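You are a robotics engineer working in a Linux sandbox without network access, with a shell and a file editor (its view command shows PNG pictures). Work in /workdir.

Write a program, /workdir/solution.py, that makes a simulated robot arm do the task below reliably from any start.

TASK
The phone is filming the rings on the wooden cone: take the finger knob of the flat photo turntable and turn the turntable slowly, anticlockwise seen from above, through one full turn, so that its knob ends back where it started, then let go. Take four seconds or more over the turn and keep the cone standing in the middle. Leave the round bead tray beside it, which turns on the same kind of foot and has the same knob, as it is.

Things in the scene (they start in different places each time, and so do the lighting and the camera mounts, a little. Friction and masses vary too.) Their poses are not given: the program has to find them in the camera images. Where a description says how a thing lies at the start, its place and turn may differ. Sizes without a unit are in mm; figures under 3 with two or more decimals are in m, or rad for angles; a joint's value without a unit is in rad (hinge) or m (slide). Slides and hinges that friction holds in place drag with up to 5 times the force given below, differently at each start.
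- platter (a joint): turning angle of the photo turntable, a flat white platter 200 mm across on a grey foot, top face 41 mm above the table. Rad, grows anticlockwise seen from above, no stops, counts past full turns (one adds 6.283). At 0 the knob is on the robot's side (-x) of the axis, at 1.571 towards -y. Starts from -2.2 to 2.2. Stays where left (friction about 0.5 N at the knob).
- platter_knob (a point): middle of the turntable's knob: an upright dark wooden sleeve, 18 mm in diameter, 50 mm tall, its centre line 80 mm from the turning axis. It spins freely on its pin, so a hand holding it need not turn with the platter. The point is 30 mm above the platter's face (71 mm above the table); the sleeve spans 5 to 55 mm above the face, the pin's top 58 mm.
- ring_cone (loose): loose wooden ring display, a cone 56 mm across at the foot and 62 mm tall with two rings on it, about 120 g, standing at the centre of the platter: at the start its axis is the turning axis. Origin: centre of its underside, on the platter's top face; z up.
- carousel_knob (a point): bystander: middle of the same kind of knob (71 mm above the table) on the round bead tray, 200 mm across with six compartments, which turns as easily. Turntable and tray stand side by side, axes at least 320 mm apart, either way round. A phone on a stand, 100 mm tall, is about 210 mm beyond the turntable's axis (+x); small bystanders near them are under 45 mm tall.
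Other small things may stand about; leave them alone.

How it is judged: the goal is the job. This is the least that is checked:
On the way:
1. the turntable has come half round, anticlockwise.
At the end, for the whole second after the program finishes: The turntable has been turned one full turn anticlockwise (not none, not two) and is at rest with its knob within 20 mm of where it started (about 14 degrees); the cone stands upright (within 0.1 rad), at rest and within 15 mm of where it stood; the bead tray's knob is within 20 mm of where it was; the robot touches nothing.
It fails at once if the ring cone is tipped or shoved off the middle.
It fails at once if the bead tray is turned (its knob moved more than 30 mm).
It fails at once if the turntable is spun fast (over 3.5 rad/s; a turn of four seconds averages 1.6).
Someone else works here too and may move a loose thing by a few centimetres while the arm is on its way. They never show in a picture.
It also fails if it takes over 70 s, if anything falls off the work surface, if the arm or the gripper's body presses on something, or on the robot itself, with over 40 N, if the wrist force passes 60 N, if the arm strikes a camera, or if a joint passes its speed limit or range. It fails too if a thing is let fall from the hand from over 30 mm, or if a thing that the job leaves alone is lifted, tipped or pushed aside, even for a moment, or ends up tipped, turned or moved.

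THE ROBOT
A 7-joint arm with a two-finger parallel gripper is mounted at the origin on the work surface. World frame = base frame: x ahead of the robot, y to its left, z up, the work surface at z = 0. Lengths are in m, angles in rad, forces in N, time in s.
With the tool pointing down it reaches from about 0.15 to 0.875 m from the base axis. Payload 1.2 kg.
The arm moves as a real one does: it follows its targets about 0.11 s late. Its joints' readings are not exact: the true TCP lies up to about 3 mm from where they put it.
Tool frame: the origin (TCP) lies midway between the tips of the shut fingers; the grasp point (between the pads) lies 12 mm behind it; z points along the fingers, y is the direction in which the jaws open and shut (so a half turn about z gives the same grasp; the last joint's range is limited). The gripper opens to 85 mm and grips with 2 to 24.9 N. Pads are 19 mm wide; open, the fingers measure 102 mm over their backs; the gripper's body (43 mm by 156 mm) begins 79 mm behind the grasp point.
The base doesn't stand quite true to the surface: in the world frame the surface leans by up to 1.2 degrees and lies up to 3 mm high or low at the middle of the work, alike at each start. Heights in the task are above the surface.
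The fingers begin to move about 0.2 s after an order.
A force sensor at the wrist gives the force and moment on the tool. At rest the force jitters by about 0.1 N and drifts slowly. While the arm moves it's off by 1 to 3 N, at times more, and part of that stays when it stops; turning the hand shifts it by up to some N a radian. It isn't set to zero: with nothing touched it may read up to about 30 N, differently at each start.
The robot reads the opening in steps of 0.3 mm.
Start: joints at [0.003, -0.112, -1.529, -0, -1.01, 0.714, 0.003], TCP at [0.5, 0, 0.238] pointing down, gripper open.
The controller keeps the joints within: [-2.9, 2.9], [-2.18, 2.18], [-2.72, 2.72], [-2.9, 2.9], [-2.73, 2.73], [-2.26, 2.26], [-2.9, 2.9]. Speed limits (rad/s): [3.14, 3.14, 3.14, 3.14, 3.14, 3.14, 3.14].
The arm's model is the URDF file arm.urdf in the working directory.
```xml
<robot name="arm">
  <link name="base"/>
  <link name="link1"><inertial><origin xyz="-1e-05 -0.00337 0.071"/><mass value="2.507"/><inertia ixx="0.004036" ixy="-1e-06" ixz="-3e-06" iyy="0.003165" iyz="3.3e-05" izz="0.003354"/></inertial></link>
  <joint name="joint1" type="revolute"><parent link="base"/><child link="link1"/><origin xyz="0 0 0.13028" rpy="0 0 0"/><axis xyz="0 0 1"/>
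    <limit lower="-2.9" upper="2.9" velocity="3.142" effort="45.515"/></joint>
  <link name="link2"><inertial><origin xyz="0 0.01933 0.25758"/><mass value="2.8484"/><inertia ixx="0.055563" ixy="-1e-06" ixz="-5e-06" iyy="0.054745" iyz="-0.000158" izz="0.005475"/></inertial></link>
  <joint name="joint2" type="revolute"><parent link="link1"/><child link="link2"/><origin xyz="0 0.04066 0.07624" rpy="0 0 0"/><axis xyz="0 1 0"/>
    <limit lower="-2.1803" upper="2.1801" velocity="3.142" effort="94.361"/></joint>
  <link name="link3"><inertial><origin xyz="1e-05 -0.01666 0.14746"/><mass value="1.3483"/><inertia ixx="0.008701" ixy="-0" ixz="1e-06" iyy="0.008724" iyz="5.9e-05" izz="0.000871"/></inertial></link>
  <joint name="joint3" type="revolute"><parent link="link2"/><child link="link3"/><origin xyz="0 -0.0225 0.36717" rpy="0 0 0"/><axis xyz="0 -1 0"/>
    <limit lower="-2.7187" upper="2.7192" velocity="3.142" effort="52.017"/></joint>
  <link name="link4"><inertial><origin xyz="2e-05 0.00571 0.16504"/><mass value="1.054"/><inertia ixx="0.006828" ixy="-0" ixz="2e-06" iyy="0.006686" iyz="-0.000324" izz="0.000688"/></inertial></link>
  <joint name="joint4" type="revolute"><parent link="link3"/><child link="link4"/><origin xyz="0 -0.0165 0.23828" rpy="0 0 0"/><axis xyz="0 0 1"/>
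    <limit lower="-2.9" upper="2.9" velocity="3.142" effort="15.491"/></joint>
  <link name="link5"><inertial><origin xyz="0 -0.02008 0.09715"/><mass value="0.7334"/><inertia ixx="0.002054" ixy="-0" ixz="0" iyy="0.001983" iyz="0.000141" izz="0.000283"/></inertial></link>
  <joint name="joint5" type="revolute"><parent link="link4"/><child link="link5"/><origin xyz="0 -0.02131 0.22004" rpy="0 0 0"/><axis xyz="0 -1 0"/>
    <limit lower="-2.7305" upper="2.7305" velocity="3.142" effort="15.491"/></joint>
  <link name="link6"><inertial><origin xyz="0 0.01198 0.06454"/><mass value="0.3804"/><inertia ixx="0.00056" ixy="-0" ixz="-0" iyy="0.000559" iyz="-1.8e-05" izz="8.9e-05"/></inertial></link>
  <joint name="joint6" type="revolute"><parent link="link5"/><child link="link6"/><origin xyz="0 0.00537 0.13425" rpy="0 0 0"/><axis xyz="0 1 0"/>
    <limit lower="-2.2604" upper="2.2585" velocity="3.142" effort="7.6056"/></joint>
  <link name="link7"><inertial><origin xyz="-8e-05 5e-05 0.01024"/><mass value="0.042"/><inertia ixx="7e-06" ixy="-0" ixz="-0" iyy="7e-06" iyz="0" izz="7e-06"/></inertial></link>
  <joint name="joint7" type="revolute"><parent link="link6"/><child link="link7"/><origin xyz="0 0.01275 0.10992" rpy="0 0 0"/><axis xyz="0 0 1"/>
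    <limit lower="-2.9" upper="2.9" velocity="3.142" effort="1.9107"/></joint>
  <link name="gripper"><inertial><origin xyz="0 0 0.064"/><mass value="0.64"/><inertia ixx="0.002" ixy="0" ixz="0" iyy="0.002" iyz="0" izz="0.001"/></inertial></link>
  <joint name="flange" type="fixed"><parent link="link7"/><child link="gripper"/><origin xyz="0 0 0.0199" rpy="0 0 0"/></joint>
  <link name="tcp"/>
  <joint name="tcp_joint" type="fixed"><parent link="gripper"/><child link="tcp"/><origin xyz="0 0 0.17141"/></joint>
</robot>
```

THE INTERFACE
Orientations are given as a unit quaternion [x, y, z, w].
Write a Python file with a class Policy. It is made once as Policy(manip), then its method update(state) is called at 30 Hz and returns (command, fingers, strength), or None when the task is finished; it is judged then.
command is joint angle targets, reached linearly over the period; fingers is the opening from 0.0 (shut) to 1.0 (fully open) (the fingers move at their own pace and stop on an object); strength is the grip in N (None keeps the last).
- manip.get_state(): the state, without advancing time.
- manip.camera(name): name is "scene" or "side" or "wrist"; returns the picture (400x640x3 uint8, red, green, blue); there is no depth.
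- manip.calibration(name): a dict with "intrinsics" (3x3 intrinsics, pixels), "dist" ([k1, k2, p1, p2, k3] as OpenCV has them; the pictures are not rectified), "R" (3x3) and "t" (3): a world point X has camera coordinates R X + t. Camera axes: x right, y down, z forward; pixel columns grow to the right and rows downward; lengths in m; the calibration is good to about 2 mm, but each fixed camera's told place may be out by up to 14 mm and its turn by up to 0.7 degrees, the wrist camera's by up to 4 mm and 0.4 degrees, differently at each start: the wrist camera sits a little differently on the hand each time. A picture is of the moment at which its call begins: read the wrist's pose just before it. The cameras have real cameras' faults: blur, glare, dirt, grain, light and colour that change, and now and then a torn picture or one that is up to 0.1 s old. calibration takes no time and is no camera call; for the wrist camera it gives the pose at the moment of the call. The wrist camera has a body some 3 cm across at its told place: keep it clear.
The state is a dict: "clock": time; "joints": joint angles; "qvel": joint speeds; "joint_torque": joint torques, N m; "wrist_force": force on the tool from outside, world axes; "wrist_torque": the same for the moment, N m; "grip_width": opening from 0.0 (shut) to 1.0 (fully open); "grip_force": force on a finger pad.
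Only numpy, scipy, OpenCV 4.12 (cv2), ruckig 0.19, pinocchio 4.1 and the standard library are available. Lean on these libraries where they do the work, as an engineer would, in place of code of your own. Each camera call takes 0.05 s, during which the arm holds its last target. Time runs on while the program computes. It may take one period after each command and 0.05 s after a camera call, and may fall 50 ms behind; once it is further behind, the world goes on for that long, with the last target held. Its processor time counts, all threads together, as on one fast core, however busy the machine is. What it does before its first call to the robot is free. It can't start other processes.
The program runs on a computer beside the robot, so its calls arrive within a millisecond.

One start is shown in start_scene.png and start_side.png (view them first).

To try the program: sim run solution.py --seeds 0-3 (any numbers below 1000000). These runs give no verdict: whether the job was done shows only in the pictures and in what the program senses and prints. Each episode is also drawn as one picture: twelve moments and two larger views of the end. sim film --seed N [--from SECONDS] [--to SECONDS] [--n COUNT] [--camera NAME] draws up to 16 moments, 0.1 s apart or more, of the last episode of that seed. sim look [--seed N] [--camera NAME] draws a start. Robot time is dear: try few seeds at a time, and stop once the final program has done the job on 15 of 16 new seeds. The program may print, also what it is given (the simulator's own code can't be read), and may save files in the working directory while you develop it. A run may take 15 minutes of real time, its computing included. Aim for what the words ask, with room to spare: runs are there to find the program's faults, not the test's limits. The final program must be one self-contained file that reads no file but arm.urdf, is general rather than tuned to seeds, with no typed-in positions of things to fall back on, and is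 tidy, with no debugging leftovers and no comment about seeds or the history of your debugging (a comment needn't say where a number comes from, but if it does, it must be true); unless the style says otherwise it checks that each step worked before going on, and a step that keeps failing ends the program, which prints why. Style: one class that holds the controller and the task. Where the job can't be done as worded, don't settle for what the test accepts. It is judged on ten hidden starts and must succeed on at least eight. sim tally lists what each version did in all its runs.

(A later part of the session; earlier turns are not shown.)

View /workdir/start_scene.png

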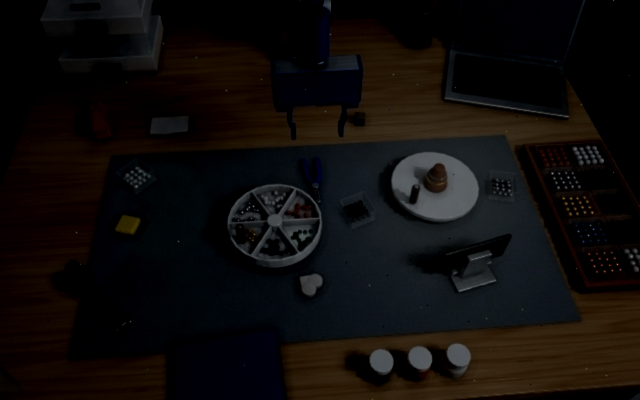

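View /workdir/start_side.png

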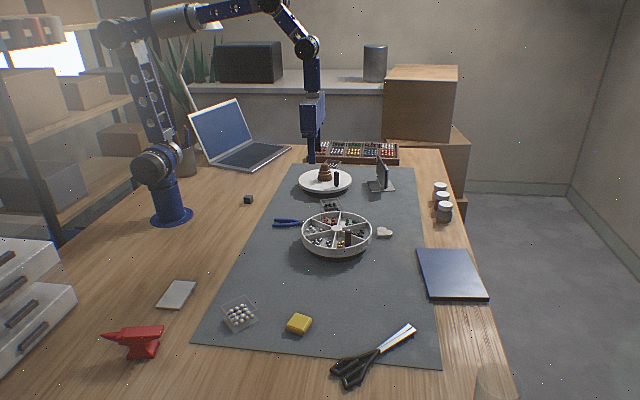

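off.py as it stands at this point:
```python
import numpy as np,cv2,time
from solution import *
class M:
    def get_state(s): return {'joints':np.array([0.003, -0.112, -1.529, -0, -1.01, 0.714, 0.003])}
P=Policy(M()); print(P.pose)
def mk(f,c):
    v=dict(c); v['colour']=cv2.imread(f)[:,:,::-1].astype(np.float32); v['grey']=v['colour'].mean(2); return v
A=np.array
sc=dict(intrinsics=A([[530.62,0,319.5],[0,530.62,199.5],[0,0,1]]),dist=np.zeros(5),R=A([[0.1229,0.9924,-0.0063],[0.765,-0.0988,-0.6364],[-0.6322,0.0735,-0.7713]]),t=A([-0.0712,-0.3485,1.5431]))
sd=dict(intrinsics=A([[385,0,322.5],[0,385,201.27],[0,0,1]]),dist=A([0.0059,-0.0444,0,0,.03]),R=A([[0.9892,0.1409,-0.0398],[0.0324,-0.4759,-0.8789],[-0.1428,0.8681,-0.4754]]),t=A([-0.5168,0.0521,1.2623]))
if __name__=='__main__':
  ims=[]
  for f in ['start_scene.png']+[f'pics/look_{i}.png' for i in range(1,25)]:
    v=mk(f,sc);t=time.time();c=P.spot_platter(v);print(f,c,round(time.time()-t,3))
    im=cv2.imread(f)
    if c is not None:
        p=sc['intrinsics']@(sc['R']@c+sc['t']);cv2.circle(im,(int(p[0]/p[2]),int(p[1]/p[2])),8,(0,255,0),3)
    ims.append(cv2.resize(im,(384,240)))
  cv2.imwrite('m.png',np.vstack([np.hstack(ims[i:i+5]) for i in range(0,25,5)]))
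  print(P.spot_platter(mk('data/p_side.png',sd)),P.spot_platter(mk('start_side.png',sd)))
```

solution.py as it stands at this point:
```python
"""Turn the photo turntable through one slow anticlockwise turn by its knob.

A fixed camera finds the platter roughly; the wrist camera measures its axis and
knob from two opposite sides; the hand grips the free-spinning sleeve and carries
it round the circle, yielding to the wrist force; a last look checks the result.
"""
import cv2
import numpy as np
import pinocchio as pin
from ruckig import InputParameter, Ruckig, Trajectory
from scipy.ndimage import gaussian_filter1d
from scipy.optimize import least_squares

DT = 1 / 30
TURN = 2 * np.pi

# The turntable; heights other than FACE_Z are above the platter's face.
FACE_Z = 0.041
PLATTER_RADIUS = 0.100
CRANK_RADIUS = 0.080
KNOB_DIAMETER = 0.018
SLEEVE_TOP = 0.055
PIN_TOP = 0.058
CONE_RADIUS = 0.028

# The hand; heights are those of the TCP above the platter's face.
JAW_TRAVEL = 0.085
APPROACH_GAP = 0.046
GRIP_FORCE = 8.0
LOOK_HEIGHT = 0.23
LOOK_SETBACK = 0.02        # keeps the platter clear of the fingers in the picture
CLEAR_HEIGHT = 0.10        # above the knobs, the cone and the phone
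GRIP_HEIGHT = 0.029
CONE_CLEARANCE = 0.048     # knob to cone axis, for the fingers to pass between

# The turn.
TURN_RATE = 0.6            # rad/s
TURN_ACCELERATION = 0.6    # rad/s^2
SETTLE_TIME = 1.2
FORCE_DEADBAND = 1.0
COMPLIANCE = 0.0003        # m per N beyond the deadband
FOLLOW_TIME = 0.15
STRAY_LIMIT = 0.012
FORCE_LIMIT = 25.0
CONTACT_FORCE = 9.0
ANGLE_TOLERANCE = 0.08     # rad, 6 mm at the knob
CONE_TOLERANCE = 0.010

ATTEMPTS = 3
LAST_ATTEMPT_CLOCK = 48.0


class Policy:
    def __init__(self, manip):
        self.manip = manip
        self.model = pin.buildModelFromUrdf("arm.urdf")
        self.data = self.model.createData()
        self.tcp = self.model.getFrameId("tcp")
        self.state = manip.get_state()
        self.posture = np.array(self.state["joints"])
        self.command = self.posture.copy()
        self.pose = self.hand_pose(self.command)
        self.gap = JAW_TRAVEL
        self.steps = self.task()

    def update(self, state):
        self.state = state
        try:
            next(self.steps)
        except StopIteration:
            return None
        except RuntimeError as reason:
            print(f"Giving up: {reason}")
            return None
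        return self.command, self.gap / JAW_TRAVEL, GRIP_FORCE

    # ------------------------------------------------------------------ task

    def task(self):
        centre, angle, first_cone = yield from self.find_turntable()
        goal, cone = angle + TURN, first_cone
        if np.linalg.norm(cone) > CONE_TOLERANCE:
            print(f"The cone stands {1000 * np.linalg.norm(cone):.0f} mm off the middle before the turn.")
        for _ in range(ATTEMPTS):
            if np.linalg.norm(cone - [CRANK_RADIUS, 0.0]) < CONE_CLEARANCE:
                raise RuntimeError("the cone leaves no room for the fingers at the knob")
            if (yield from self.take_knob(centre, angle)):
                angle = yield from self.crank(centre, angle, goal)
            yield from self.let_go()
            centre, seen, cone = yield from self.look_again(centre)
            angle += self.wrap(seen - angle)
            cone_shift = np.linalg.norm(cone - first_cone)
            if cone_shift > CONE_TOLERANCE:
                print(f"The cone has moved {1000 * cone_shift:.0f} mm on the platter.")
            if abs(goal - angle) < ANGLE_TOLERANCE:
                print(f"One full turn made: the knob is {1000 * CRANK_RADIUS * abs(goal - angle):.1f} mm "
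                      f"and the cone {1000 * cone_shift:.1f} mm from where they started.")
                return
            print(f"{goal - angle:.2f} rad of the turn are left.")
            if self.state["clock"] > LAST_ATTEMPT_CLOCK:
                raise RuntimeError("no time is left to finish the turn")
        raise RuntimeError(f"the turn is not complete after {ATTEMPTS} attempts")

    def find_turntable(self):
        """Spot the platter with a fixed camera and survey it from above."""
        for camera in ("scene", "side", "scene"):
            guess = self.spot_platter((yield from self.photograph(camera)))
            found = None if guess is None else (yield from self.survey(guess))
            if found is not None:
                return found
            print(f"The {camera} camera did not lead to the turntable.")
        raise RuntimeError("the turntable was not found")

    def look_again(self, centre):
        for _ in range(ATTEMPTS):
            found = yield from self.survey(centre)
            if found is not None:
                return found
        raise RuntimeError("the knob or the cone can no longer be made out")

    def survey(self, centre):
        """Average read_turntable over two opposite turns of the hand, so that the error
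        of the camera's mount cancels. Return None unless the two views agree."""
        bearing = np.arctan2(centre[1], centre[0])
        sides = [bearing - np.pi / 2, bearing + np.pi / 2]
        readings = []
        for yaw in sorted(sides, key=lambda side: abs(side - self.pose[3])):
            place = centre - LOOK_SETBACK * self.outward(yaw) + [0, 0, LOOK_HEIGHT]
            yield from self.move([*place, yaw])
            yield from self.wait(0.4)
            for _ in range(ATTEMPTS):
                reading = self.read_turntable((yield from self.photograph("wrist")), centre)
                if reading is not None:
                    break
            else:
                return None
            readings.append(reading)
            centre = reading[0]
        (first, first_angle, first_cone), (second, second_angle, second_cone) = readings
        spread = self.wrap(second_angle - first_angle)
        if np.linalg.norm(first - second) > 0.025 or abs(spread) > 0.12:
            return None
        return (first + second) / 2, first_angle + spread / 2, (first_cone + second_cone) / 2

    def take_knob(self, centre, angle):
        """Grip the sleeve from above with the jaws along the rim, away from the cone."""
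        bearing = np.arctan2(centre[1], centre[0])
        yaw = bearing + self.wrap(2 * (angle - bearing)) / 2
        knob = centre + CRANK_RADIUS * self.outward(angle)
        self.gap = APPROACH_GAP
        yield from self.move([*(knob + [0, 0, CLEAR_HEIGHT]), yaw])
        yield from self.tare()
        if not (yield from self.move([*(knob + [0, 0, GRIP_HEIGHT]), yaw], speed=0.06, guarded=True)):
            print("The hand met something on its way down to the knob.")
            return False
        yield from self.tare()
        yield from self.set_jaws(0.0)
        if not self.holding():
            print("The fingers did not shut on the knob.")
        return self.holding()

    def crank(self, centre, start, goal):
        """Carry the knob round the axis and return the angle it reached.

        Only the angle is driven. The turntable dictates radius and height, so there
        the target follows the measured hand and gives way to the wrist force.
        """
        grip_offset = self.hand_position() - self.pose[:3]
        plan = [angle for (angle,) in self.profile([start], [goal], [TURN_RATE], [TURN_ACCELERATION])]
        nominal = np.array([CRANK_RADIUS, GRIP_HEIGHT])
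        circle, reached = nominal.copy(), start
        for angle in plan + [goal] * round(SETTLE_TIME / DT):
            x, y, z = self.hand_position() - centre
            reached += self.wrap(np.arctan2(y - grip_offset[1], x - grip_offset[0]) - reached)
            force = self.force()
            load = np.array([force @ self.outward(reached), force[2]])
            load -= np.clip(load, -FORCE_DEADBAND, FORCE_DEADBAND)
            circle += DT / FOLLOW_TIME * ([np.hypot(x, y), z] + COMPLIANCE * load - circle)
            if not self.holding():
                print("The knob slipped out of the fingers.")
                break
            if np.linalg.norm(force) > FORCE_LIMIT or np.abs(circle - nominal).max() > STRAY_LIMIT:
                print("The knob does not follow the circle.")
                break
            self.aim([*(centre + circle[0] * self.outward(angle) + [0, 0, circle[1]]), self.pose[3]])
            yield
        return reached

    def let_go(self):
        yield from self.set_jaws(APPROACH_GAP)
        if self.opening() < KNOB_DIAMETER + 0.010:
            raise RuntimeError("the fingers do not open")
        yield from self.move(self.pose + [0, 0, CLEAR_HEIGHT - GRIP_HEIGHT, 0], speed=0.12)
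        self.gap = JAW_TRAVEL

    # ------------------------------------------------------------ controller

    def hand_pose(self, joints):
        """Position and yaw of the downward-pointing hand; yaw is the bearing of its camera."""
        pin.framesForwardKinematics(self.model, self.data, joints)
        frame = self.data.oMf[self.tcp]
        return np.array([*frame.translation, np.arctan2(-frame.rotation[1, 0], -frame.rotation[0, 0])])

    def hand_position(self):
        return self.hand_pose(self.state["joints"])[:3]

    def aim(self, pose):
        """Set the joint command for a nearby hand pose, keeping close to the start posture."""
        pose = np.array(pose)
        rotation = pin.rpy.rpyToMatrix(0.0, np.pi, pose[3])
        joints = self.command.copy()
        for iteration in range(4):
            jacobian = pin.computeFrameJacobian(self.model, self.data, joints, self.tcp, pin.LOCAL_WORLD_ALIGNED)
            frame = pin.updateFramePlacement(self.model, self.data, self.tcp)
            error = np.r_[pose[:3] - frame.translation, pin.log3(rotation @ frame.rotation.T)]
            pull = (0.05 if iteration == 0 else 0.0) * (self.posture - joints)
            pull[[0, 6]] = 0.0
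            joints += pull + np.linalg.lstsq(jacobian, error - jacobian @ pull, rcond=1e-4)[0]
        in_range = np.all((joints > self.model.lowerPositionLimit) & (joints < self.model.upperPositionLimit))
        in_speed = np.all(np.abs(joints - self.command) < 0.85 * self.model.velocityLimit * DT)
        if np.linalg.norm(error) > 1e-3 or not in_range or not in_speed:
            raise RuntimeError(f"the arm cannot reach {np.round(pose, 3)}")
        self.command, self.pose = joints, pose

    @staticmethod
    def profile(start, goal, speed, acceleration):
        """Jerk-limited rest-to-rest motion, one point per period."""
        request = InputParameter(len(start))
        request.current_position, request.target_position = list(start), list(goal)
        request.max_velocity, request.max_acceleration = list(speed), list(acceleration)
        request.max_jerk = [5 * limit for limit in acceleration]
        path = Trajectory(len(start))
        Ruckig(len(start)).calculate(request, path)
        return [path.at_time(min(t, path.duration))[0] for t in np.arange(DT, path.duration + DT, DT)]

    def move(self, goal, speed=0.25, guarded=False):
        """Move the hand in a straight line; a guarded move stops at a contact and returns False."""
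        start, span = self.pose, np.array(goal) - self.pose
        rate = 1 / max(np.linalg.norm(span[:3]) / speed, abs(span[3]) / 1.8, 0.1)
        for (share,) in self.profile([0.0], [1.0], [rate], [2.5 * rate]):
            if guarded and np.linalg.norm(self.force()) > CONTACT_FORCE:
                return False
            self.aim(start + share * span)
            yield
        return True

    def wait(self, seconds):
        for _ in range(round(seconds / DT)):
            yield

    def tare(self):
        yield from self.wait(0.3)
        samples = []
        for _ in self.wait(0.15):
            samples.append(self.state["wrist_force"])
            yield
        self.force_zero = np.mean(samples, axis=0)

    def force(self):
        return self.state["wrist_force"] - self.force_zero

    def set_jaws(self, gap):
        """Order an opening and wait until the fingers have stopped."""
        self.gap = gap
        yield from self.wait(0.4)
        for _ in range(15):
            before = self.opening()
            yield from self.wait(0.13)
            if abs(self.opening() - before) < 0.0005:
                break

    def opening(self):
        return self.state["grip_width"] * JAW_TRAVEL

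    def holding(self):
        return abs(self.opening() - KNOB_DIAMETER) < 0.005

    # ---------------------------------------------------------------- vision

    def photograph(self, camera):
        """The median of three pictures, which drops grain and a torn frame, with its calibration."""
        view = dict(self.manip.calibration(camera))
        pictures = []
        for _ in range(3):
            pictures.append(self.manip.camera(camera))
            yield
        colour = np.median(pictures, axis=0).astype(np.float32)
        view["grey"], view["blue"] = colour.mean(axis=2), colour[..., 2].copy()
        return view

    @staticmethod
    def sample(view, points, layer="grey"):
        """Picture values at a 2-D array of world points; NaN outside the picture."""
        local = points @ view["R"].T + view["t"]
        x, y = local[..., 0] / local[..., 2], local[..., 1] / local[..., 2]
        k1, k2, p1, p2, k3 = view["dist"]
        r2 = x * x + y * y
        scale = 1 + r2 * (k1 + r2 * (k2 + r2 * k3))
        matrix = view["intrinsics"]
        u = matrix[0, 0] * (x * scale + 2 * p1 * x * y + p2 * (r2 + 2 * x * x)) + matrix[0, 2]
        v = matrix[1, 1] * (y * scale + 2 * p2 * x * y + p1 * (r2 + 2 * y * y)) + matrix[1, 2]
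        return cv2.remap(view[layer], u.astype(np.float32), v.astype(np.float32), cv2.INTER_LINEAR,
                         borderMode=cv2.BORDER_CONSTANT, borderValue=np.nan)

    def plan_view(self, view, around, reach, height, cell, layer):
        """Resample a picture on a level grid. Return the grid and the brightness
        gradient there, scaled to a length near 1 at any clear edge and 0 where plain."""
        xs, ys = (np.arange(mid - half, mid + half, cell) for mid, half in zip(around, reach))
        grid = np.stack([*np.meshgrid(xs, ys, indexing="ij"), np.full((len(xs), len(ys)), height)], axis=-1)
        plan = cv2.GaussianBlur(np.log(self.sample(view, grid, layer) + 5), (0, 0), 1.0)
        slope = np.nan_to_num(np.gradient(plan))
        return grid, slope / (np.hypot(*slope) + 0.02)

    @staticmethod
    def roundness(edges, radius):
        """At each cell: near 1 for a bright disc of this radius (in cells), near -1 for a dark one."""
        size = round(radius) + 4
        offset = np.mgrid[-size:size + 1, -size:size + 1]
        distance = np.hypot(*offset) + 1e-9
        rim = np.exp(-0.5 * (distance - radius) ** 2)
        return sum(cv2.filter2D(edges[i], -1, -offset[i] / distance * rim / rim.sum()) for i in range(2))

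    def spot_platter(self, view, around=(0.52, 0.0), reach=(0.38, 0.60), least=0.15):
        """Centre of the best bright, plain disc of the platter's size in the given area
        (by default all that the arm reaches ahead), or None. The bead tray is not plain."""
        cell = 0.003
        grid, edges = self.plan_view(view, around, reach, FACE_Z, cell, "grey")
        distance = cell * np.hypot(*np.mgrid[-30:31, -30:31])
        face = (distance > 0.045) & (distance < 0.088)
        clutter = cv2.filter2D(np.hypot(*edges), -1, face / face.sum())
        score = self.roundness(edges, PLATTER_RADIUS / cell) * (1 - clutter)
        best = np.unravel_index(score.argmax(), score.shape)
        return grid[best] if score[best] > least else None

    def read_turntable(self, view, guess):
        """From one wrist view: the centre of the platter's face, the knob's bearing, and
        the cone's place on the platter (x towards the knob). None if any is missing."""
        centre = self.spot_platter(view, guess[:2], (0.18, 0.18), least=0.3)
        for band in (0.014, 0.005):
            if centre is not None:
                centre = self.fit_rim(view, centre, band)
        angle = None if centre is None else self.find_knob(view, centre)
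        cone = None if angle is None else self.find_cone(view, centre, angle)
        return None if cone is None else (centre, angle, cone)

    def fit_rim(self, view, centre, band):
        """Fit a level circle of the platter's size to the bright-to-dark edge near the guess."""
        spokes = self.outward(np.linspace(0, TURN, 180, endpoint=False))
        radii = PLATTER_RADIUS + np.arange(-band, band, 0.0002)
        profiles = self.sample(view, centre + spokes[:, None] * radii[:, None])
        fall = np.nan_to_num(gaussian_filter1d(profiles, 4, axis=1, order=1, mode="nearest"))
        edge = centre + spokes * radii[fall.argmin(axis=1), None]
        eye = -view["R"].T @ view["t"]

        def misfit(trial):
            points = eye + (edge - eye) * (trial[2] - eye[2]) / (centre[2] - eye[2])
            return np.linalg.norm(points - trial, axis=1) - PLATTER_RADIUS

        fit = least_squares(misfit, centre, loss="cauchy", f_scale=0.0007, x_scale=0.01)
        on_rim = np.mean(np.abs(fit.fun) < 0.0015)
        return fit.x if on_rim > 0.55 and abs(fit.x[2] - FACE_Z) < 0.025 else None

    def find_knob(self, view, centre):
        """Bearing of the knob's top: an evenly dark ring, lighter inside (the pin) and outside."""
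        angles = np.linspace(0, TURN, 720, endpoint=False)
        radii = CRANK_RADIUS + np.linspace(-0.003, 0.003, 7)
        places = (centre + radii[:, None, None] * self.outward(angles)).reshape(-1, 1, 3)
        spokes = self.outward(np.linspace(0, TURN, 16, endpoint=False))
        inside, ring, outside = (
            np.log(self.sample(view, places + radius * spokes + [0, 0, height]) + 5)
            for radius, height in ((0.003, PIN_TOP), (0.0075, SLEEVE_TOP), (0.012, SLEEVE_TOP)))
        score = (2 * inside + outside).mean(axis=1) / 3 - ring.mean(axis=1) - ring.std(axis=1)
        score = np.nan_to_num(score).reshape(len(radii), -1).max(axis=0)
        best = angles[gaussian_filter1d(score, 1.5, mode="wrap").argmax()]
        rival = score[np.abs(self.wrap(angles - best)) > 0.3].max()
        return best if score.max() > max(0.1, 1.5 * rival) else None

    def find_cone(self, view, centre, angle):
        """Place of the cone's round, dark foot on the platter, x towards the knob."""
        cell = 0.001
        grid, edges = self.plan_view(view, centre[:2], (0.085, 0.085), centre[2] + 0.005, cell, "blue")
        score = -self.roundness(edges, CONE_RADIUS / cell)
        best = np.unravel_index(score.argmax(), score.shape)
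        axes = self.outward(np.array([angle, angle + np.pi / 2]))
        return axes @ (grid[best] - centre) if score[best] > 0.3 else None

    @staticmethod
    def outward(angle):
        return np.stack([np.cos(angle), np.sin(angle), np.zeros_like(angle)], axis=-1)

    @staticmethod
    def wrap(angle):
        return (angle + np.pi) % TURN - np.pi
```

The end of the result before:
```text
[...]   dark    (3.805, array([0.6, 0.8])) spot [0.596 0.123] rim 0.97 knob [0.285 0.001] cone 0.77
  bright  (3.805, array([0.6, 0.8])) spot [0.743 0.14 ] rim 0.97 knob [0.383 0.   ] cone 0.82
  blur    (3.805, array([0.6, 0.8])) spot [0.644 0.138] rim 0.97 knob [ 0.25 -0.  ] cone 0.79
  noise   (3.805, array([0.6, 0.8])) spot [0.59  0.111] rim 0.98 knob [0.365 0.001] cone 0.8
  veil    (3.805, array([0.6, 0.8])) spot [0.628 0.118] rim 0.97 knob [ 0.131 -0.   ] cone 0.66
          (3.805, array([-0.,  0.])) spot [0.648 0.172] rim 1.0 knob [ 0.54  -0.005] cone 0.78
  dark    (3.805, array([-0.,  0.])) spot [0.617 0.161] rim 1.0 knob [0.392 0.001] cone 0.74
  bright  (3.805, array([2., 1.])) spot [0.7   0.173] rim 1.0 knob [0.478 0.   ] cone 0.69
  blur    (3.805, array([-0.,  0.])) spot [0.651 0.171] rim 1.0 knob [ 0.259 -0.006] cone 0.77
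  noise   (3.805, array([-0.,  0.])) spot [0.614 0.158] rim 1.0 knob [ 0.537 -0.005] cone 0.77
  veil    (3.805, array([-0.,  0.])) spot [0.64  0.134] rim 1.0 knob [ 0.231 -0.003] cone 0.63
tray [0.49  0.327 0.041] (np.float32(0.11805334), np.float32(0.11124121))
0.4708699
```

```bash
cd /workdir; sed -i 's/max(0.1, 1.5 \* rival)/max(0.05, 2 * rival)/; s/- centre) if score\[best\] > 0.3/- centre) if score[best] > 0.4/; s/LAST_ATTEMPT_CLOCK = 48.0/LAST_ATTEMPT_CLOCK = 44.0/' solution.py
cat > reach.py <<'E'
from solution import *
from off import M
worst=0;bad=0
for x in (.38,.5,.65):
 for y in (-.33,0,.33):
  for a in np.linspace(0,6.28,7):
    P=Policy(M());c=np.array([x,y,.041]);b=np.arctan2(y,x);Q=[P.command]
    def go(g,**k):
        for _ in P.move(g,**k):Q.append(P.command)
    try:
        for yaw in (b-np.pi/2,b+np.pi/2): go([*(c-.02*P.outward(yaw)+[0,0,.23]),yaw])
        yaw=b+P.wrap(2*(a-b))/2;k=c+.08*P.outward(a)
        go([*(k+[0,0,.1]),yaw]);go([*(k+[0,0,.029]),yaw],speed=.06)
        for t in np.arange(0,6.3,.02):P.aim([*(c+.08*P.outward(a+t)+[0,0,.029]),yaw]);Q.append(P.command)
    except RuntimeError as e: bad+=1;print(x,y,a,e)
    Q=np.array(Q);worst=np.maximum(worst,np.r_[np.abs(Q).max(0),np.abs(np.diff(Q,axis=0)).max()*30])
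print(bad,worst.round(2))
E
python3 reach.py; sim run solution.py --seeds 8
```

```text
[ 5.00029366e-01 -2.99142854e-05  2.38962839e-01 -5.26854332e-10]
0 [0.88 0.74 2.21 0.   1.2  1.04 1.65 1.98]
seed 8: ran (31.12 s)
  peaks (forces smoothed over 0.04 s; joint_speed as a share of its limit): {'wrist_N': 5.26, 'joint_speed': 0.67}
  printed:
    One full turn made: the knob is 1.4 mm and the cone 0.0 mm from where they started.
seed 8 drawn, picture: /workdir/pics/film_10_8.png
1 run
```

```bash
cd /workdir; sim run solution.py --seeds 100-103
```

```text
seed 100: ran (31.35 s)
  peaks (forces smoothed over 0.04 s; joint_speed as a share of its limit): {'wrist_N': 5.23, 'joint_speed': 0.67}
  printed:
    One full turn made: the knob is 1.4 mm and the cone 0.7 mm from where they started.
seed 101: ran (31.05 s)
  peaks (forces smoothed over 0.04 s; joint_speed as a share of its limit): {'wrist_N': 4.32, 'joint_speed': 0.59}
  printed:
    One full turn made: the knob is 0.7 mm and the cone 0.0 mm from where they started.
seed 102: ran (31.32 s)
  peaks (forces smoothed over 0.04 s; joint_speed as a share of its limit): {'wrist_N': 5.49, 'joint_speed': 0.59}
  printed:
    One full turn made: the knob is 0.7 mm and the cone 0.7 mm from where they started.
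seed 103: ran (32.18 s)
  peaks (forces smoothed over 0.04 s; joint_speed as a share of its limit): {'wrist_N': 4.09, 'joint_speed': 0.59}
  printed:
    One full turn made: the knob is 0.7 mm and the cone 0.5 mm from where they started.
seed 100 drawn, picture: /workdir/pics/film_14_100.png
seed 101 drawn, picture: /workdir/pics/film_14_101.png
seed 102 drawn, picture: /workdir/pics/film_14_102.png
seed 103 drawn, picture: /workdir/pics/film_14_103.png
4 run
```

```bash
cd /workdir; sim film --seed 102 --from 9 --to 25 --n 16 --camera side; cat solution.py
```

View /workdir/pics/film_14_103.png

```text
picture: /workdir/pics/part_0_102.png
"""Turn the photo turntable through one slow anticlockwise turn by its knob.

A fixed camera finds the platter roughly; the wrist camera measures its axis and
knob from two opposite sides; the hand grips the free-spinning sleeve and carries
it round the circle, yielding to the wrist force; a last look checks the result.
"""
import cv2
import numpy as np
import pinocchio as pin
from ruckig import InputParameter, Ruckig, Trajectory
from scipy.ndimage import gaussian_filter1d
from scipy.optimize import least_squares

DT = 1 / 30
TURN = 2 * np.pi

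# The turntable; heights other than FACE_Z are above the platter's face.
FACE_Z = 0.041
PLATTER_RADIUS = 0.100
CRANK_RADIUS = 0.080
KNOB_DIAMETER = 0.018
SLEEVE_TOP = 0.055
PIN_TOP = 0.058
CONE_RADIUS = 0.028

# The hand; heights are those of the TCP above the platter's face.
JAW_TRAVEL = 0.085
APPROACH_GAP = 0.046
GRIP_FORCE = 8.0
LOOK_HEIGHT = 0.23
LOOK_SETBACK = 0.02        # keeps the platter clear of the fingers in the picture
CLEAR_HEIGHT = 0.10        # above the knobs, the cone and the phone
GRIP_HEIGHT = 0.029
CONE_CLEARANCE = 0.048     # knob to cone axis, for the fingers to pass between

# The turn.
TURN_RATE = 0.6            # rad/s
TURN_ACCELERATION = 0.6    # rad/s^2
SETTLE_TIME = 1.2
FORCE_DEADBAND = 1.0
COMPLIANCE = 0.0003        # m per N beyond the deadband
FOLLOW_TIME = 0.15
STRAY_LIMIT = 0.012
FORCE_LIMIT = 25.0
CONTACT_FORCE = 9.0
ANGLE_TOLERANCE = 0.08     # rad, 6 mm at the knob
CONE_TOLERANCE = 0.010

ATTEMPTS = 3
LAST_ATTEMPT_CLOCK = 44.0


class Policy:
    def __init__(self, manip):
        self.manip = manip
        self.model = pin.buildModelFromUrdf("arm.urdf")
        self.data = self.model.createData()
        self.tcp = self.model.getFrameId("tcp")
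        self.state = manip.get_state()
        self.posture = np.array(self.state["joints"])
        self.command = self.posture.copy()
        self.pose = self.hand_pose(self.command)
        self.gap = JAW_TRAVEL
        self.steps = self.task()

    def update(self, state):
        self.state = state
        try:
            next(self.steps)
        except StopIteration:
            return None
        except RuntimeError as reason:
            print(f"Giving up: {reason}")
            return None
        return self.command, self.gap / JAW_TRAVEL, GRIP_FORCE

    # ------------------------------------------------------------------ task

    def task(self):
        centre, angle, first_cone = yield from self.find_turntable()
        goal, cone = angle + TURN, first_cone
        if np.linalg.norm(cone) > CONE_TOLERANCE:
            print(f"The cone stands {1000 * np.linalg.norm(cone):.0f} mm off the middle before the turn.")
        for _ in range(ATTEMPTS):
            if np.linalg.norm(cone - [CRANK_RADIUS, 0.0]) < CONE_CLEARANCE:
                raise RuntimeError("the cone leaves no room for the fingers at the knob")
            if (yield from self.take_knob(centre, angle)):
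                angle = yield from self.crank(centre, angle, goal)
            yield from self.let_go()
            centre, seen, cone = yield from self.look_again(centre)
            angle += self.wrap(seen - angle)
            cone_shift = np.linalg.norm(cone - first_cone)
            if cone_shift > CONE_TOLERANCE:
                print(f"The cone has moved {1000 * cone_shift:.0f} mm on the platter.")
            if abs(goal - angle) < ANGLE_TOLERANCE:
                print(f"One full turn made: the knob is {1000 * CRANK_RADIUS * abs(goal - angle):.1f} mm "
                      f"and the cone {1000 * cone_shift:.1f} mm from where they started.")
                return
            print(f"{goal - angle:.2f} rad of the turn are left.")
            if self.state["clock"] > LAST_ATTEMPT_CLOCK:
                raise RuntimeError("no time is left to finish the turn")
        raise RuntimeError(f"the turn is not complete after {ATTEMPTS} attempts")

    def find_turntable(self):
        """Spot the platter with a fixed camera and survey it from above."""
        for camera in ("scene", "side", "scene"):
            guess = self.spot_platter((yield from self.photograph(camera)))
            found = None if guess is None else (yield from self.survey(guess))
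            if found is not None:
                return found
            print(f"The {camera} camera did not lead to the turntable.")
        raise RuntimeError("the turntable was not found")

    def look_again(self, centre):
        for _ in range(ATTEMPTS):
            found = yield from self.survey(centre)
            if found is not None:
                return found
        raise RuntimeError("the knob or the cone can no longer be made out")

    def survey(self, centre):
        """Average read_turntable over two opposite turns of the hand, so that the error
        of the camera's mount cancels. Return None unless the two views agree."""
        bearing = np.arctan2(centre[1], centre[0])
        sides = [bearing - np.pi / 2, bearing + np.pi / 2]
        readings = []
        for yaw in sorted(sides, key=lambda side: abs(side - self.pose[3])):
            place = centre - LOOK_SETBACK * self.outward(yaw) + [0, 0, LOOK_HEIGHT]
            yield from self.move([*place, yaw])
            yield from self.wait(0.4)
            for _ in range(ATTEMPTS):
                reading = self.read_turntable((yield from self.photograph("wrist")), centre)
                if reading is not None:
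                    break
            else:
                return None
            readings.append(reading)
            centre = reading[0]
        (first, first_angle, first_cone), (second, second_angle, second_cone) = readings
        spread = self.wrap(second_angle - first_angle)
        if np.linalg.norm(first - second) > 0.025 or abs(spread) > 0.12:
            return None
        return (first + second) / 2, first_angle + spread / 2, (first_cone + second_cone) / 2

    def take_knob(self, centre, angle):
        """Grip the sleeve from above with the jaws along the rim, away from the cone."""
        bearing = np.arctan2(centre[1], centre[0])
        yaw = bearing + self.wrap(2 * (angle - bearing)) / 2
        knob = centre + CRANK_RADIUS * self.outward(angle)
        self.gap = APPROACH_GAP
        yield from self.move([*(knob + [0, 0, CLEAR_HEIGHT]), yaw])
        yield from self.tare()
        if not (yield from self.move([*(knob + [0, 0, GRIP_HEIGHT]), yaw], speed=0.06, guarded=True)):
            print("The hand met something on its way down to the knob.")
            return False
        yield from self.tare()
        yield from self.set_jaws(0.0)
        if not self.holding():
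            print("The fingers did not shut on the knob.")
        return self.holding()

    def crank(self, centre, start, goal):
        """Carry the knob round the axis and return the angle it reached.

        Only the angle is driven. The turntable dictates radius and height, so there
        the target follows the measured hand and gives way to the wrist force.
        """
        grip_offset = self.hand_position() - self.pose[:3]
        plan = [angle for (angle,) in self.profile([start], [goal], [TURN_RATE], [TURN_ACCELERATION])]
        nominal = np.array([CRANK_RADIUS, GRIP_HEIGHT])
        circle, reached = nominal.copy(), start
        for angle in plan + [goal] * round(SETTLE_TIME / DT):
            x, y, z = self.hand_position() - centre
            reached += self.wrap(np.arctan2(y - grip_offset[1], x - grip_offset[0]) - reached)
            force = self.force()
            load = np.array([force @ self.outward(reached), force[2]])
            load -= np.clip(load, -FORCE_DEADBAND, FORCE_DEADBAND)
            circle += DT / FOLLOW_TIME * ([np.hypot(x, y), z] + COMPLIANCE * load - circle)
            if not self.holding():
                print("The knob slipped out of the fingers.")
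                break
            if np.linalg.norm(force) > FORCE_LIMIT or np.abs(circle - nominal).max() > STRAY_LIMIT:
                print("The knob does not follow the circle.")
                break
            self.aim([*(centre + circle[0] * self.outward(angle) + [0, 0, circle[1]]), self.pose[3]])
            yield
        return reached

    def let_go(self):
        yield from self.set_jaws(APPROACH_GAP)
        if self.opening() < KNOB_DIAMETER + 0.010:
            raise RuntimeError("the fingers do not open")
        yield from self.move(self.pose + [0, 0, CLEAR_HEIGHT - GRIP_HEIGHT, 0], speed=0.12)
        self.gap = JAW_TRAVEL

    # ------------------------------------------------------------ controller

    def hand_pose(self, joints):
        """Position and yaw of the downward-pointing hand; yaw is the bearing of its camera."""
        pin.framesForwardKinematics(self.model, self.data, joints)
        frame = self.data.oMf[self.tcp]
        return np.array([*frame.translation, np.arctan2(-frame.rotation[1, 0], -frame.rotation[0, 0])])

    def hand_position(self):
        return self.hand_pose(self.state["joints"])[:3]

    def aim(self, pose):
        """Set the joint command for a nearby hand pose, keeping close to the start posture."""
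        pose = np.array(pose)
        rotation = pin.rpy.rpyToMatrix(0.0, np.pi, pose[3])
        joints = self.command.copy()
        for iteration in range(4):
            jacobian = pin.computeFrameJacobian(self.model, self.data, joints, self.tcp, pin.LOCAL_WORLD_ALIGNED)
            frame = pin.updateFramePlacement(self.model, self.data, self.tcp)
            error = np.r_[pose[:3] - frame.translation, pin.log3(rotation @ frame.rotation.T)]
            pull = (0.05 if iteration == 0 else 0.0) * (self.posture - joints)
            pull[[0, 6]] = 0.0
            joints += pull + np.linalg.lstsq(jacobian, error - jacobian @ pull, rcond=1e-4)[0]
        in_range = np.all((joints > self.model.lowerPositionLimit) & (joints < self.model.upperPositionLimit))
        in_speed = np.all(np.abs(joints - self.command) < 0.85 * self.model.velocityLimit * DT)
        if np.linalg.norm(error) > 1e-3 or not in_range or not in_speed:
            raise RuntimeError(f"the arm cannot reach {np.round(pose, 3)}")
        self.command, self.pose = joints, pose

    @staticmethod
    def profile(start, goal, speed, acceleration):
        """Jerk-limited rest-to-rest motion, one point per period."""
        request = InputParameter(len(start))
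        request.current_position, request.target_position = list(start), list(goal)
        request.max_velocity, request.max_acceleration = list(speed), list(acceleration)
        request.max_jerk = [5 * limit for limit in acceleration]
        path = Trajectory(len(start))
        Ruckig(len(start)).calculate(request, path)
        return [path.at_time(min(t, path.duration))[0] for t in np.arange(DT, path.duration + DT, DT)]

    def move(self, goal, speed=0.25, guarded=False):
        """Move the hand in a straight line; a guarded move stops at a contact and returns False."""
        start, span = self.pose, np.array(goal) - self.pose
        rate = 1 / max(np.linalg.norm(span[:3]) / speed, abs(span[3]) / 1.8, 0.1)
        for (share,) in self.profile([0.0], [1.0], [rate], [2.5 * rate]):
            if guarded and np.linalg.norm(self.force()) > CONTACT_FORCE:
                return False
            self.aim(start + share * span)
            yield
        return True

    def wait(self, seconds):
        for _ in range(round(seconds / DT)):
            yield

    def tare(self):
        yield from self.wait(0.3)
        samples = []
        for _ in self.wait(0.15):
            samples.append(self.state["wrist_force"])
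            yield
        self.force_zero = np.mean(samples, axis=0)

    def force(self):
        return self.state["wrist_force"] - self.force_zero

    def set_jaws(self, gap):
        """Order an opening and wait until the fingers have stopped."""
        self.gap = gap
        yield from self.wait(0.4)
        for _ in range(15):
            before = self.opening()
            yield from self.wait(0.13)
            if abs(self.opening() - before) < 0.0005:
                break

    def opening(self):
        return self.state["grip_width"] * JAW_TRAVEL

    def holding(self):
        return abs(self.opening() - KNOB_DIAMETER) < 0.005

    # ---------------------------------------------------------------- vision

    def photograph(self, camera):
        """The median of three pictures, which drops grain and a torn frame, with its calibration."""
        view = dict(self.manip.calibration(camera))
        pictures = []
        for _ in range(3):
            pictures.append(self.manip.camera(camera))
            yield
        colour = np.median(pictures, axis=0).astype(np.float32)
        view["grey"], view["blue"] = colour.mean(axis=2), colour[..., 2].copy()
        return view

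    @staticmethod
    def sample(view, points, layer="grey"):
        """Picture values at a 2-D array of world points; NaN outside the picture."""
        local = points @ view["R"].T + view["t"]
        x, y = local[..., 0] / local[..., 2], local[..., 1] / local[..., 2]
        k1, k2, p1, p2, k3 = view["dist"]
        r2 = x * x + y * y
        scale = 1 + r2 * (k1 + r2 * (k2 + r2 * k3))
        matrix = view["intrinsics"]
        u = matrix[0, 0] * (x * scale + 2 * p1 * x * y + p2 * (r2 + 2 * x * x)) + matrix[0, 2]
        v = matrix[1, 1] * (y * scale + 2 * p2 * x * y + p1 * (r2 + 2 * y * y)) + matrix[1, 2]
        return cv2.remap(view[layer], u.astype(np.float32), v.astype(np.float32), cv2.INTER_LINEAR,
                         borderMode=cv2.BORDER_CONSTANT, borderValue=np.nan)

    def plan_view(self, view, around, reach, height, cell, layer):
        """Resample a picture on a level grid. Return the grid and the brightness
        gradient there, scaled to a length near 1 at any clear edge and 0 where plain."""
        xs, ys = (np.arange(mid - half, mid + half, cell) for mid, half in zip(around, reach))
        grid = np.stack([*np.meshgrid(xs, ys, indexing="ij"), np.full((len(xs), len(ys)), height)], axis=-1)
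        plan = cv2.GaussianBlur(np.log(self.sample(view, grid, layer) + 5), (0, 0), 1.0)
        slope = np.nan_to_num(np.gradient(plan))
        return grid, slope / (np.hypot(*slope) + 0.02)

    @staticmethod
    def roundness(edges, radius):
        """At each cell: near 1 for a bright disc of this radius (in cells), near -1 for a dark one."""
        size = round(radius) + 4
        offset = np.mgrid[-size:size + 1, -size:size + 1]
        distance = np.hypot(*offset) + 1e-9
        rim = np.exp(-0.5 * (distance - radius) ** 2)
        return sum(cv2.filter2D(edges[i], -1, -offset[i] / distance * rim / rim.sum()) for i in range(2))

    def spot_platter(self, view, around=(0.52, 0.0), reach=(0.38, 0.60), least=0.15):
        """Centre of the best bright, plain disc of the platter's size in the given area
        (by default all that the arm reaches ahead), or None. The bead tray is not plain."""
        cell = 0.003
        grid, edges = self.plan_view(view, around, reach, FACE_Z, cell, "grey")
        distance = cell * np.hypot(*np.mgrid[-30:31, -30:31])
        face = (distance > 0.045) & (distance < 0.088)
        clutter = cv2.filter2D(np.hypot(*edges), -1, face / face.sum())
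        score = self.roundness(edges, PLATTER_RADIUS / cell) * (1 - clutter)
        best = np.unravel_index(score.argmax(), score.shape)
        return grid[best] if score[best] > least else None

    def read_turntable(self, view, guess):
        """From one wrist view: the centre of the platter's face, the knob's bearing, and
        the cone's place on the platter (x towards the knob). None if any is missing."""
        centre = self.spot_platter(view, guess[:2], (0.18, 0.18), least=0.3)
        for band in (0.014, 0.005):
            if centre is not None:
                centre = self.fit_rim(view, centre, band)
        angle = None if centre is None else self.find_knob(view, centre)
        cone = None if angle is None else self.find_cone(view, centre, angle)
        return None if cone is None else (centre, angle, cone)

    def fit_rim(self, view, centre, band):
        """Fit a level circle of the platter's size to the bright-to-dark edge near the guess."""
        spokes = self.outward(np.linspace(0, TURN, 180, endpoint=False))
        radii = PLATTER_RADIUS + np.arange(-band, band, 0.0002)
        profiles = self.sample(view, centre + spokes[:, None] * radii[:, None])
        fall = np.nan_to_num(gaussian_filter1d(profiles, 4, axis=1, order=1, mode="nearest"))
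        edge = centre + spokes * radii[fall.argmin(axis=1), None]
        eye = -view["R"].T @ view["t"]

        def misfit(trial):
            points = eye + (edge - eye) * (trial[2] - eye[2]) / (centre[2] - eye[2])
            return np.linalg.norm(points - trial, axis=1) - PLATTER_RADIUS

        fit = least_squares(misfit, centre, loss="cauchy", f_scale=0.0007, x_scale=0.01)
        on_rim = np.mean(np.abs(fit.fun) < 0.0015)
        return fit.x if on_rim > 0.55 and abs(fit.x[2] - FACE_Z) < 0.025 else None

    def find_knob(self, view, centre):
        """Bearing of the knob's top: an evenly dark ring, lighter inside (the pin) and outside."""
        angles = np.linspace(0, TURN, 720, endpoint=False)
        radii = CRANK_RADIUS + np.linspace(-0.003, 0.003, 7)
        places = (centre + radii[:, None, None] * self.outward(angles)).reshape(-1, 1, 3)
        spokes = self.outward(np.linspace(0, TURN, 16, endpoint=False))
        inside, ring, outside = (
            np.log(self.sample(view, places + radius * spokes + [0, 0, height]) + 5)
            for radius, height in ((0.003, PIN_TOP), (0.0075, SLEEVE_TOP), (0.012, SLEEVE_TOP)))
        score = (2 * inside + outside).mean(axis=1) / 3 - ring.mean(axis=1) - ring.std(axis=1)
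        score = np.nan_to_num(score).reshape(len(radii), -1).max(axis=0)
        best = angles[gaussian_filter1d(score, 1.5, mode="wrap").argmax()]
        rival = score[np.abs(self.wrap(angles - best)) > 0.3].max()
        return best if score.max() > max(0.05, 2 * rival) else None

    def find_cone(self, view, centre, angle):
        """Place of the cone's round, dark foot on the platter, x towards the knob."""
        cell = 0.001
        grid, edges = self.plan_view(view, centre[:2], (0.085, 0.085), centre[2] + 0.005, cell, "blue")
        score = -self.roundness(edges, CONE_RADIUS / cell)
        best = np.unravel_index(score.argmax(), score.shape)
        axes = self.outward(np.array([angle, angle + np.pi / 2]))
        return axes @ (grid[best] - centre) if score[best] > 0.4 else None

    @staticmethod
    def outward(angle):
        return np.stack([np.cos(angle), np.sin(angle), np.zeros_like(angle)], axis=-1)

    @staticmethod
    def wrap(angle):
        return (angle + np.pi) % TURN - np.pi
```

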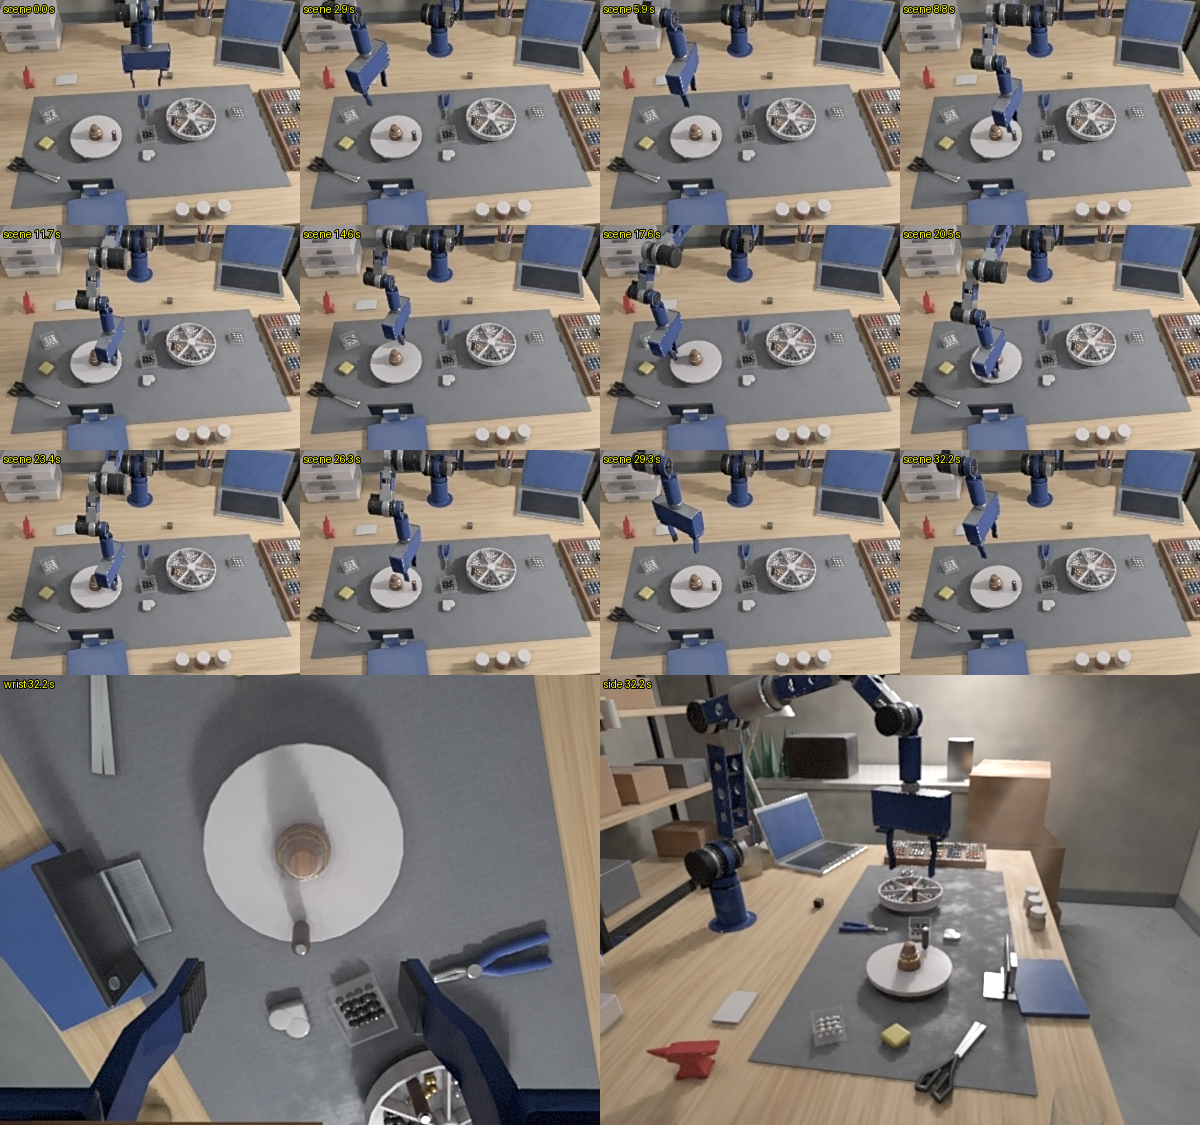

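```bash
cd /workdir; python3 kn.py 0 4 > before.txt; python3 - <<'E'
s=open('solution.py').read()
i=s.index('        local = points @');j=s.index('    def plan_view')
s=s[:i]+'''        rotation = cv2.Rodrigues(view["R"])[0]
        pixels = cv2.projectPoints(points.reshape(-1, 3), rotation, view["t"], view["intrinsics"], view["dist"])[0]
        pixels = pixels.reshape(*points.shape[:2], 2).astype(np.float32)
        return cv2.remap(view[layer], pixels, None, cv2.INTER_LINEAR, borderValue=np.nan)

'''+s[j:]
s=s.replace("        self.gap = JAW_TRAVEL\n        self.steps","        self.gap = JAW_TRAVEL\n        self.force_zero = np.array(self.state[\"wrist_force\"])\n        self.steps")
s=s.replace("# The turn.\n","# The turn; lengths in m, times in s, forces in N.\n")
open('solution.py','w').write(s)
E
sed -i "s/return {'joints'/return {'wrist_force':np.zeros(3),'joints'/" off.py
time python3 kn.py 0 4 > after.txt; diff before.txt after.txt; cat after.txt | head -5
```

View /workdir/pics/part_0_102.png

```text
18,19c18,19
< tray [0.49  0.327 0.041] (np.float32(0.11805334), np.float32(0.11124121))
< 0.4708699
---
> tray [0.49  0.327 0.041] (np.float32(0.11790489), np.float32(0.11131789))
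> 0.47088754
[ 5.00029366e-01 -2.99142854e-05  2.38962839e-01 -5.26854332e-10]
data/run_17992155660.pkl
   scene [0.592 0.22 ]
          (2.522, array([-0.6,  0.8])) spot [0.628 0.168] rim 0.99 knob [ 0.511 -0.   ] cone 0.81
          (2.522, array([-0.2, -1.4])) spot [0.606 0.209] rim 0.98 knob [ 0.569 -0.001] cone 0.79

real	0m2.798s
user	0m3.193s
sys	0m0.339s
```

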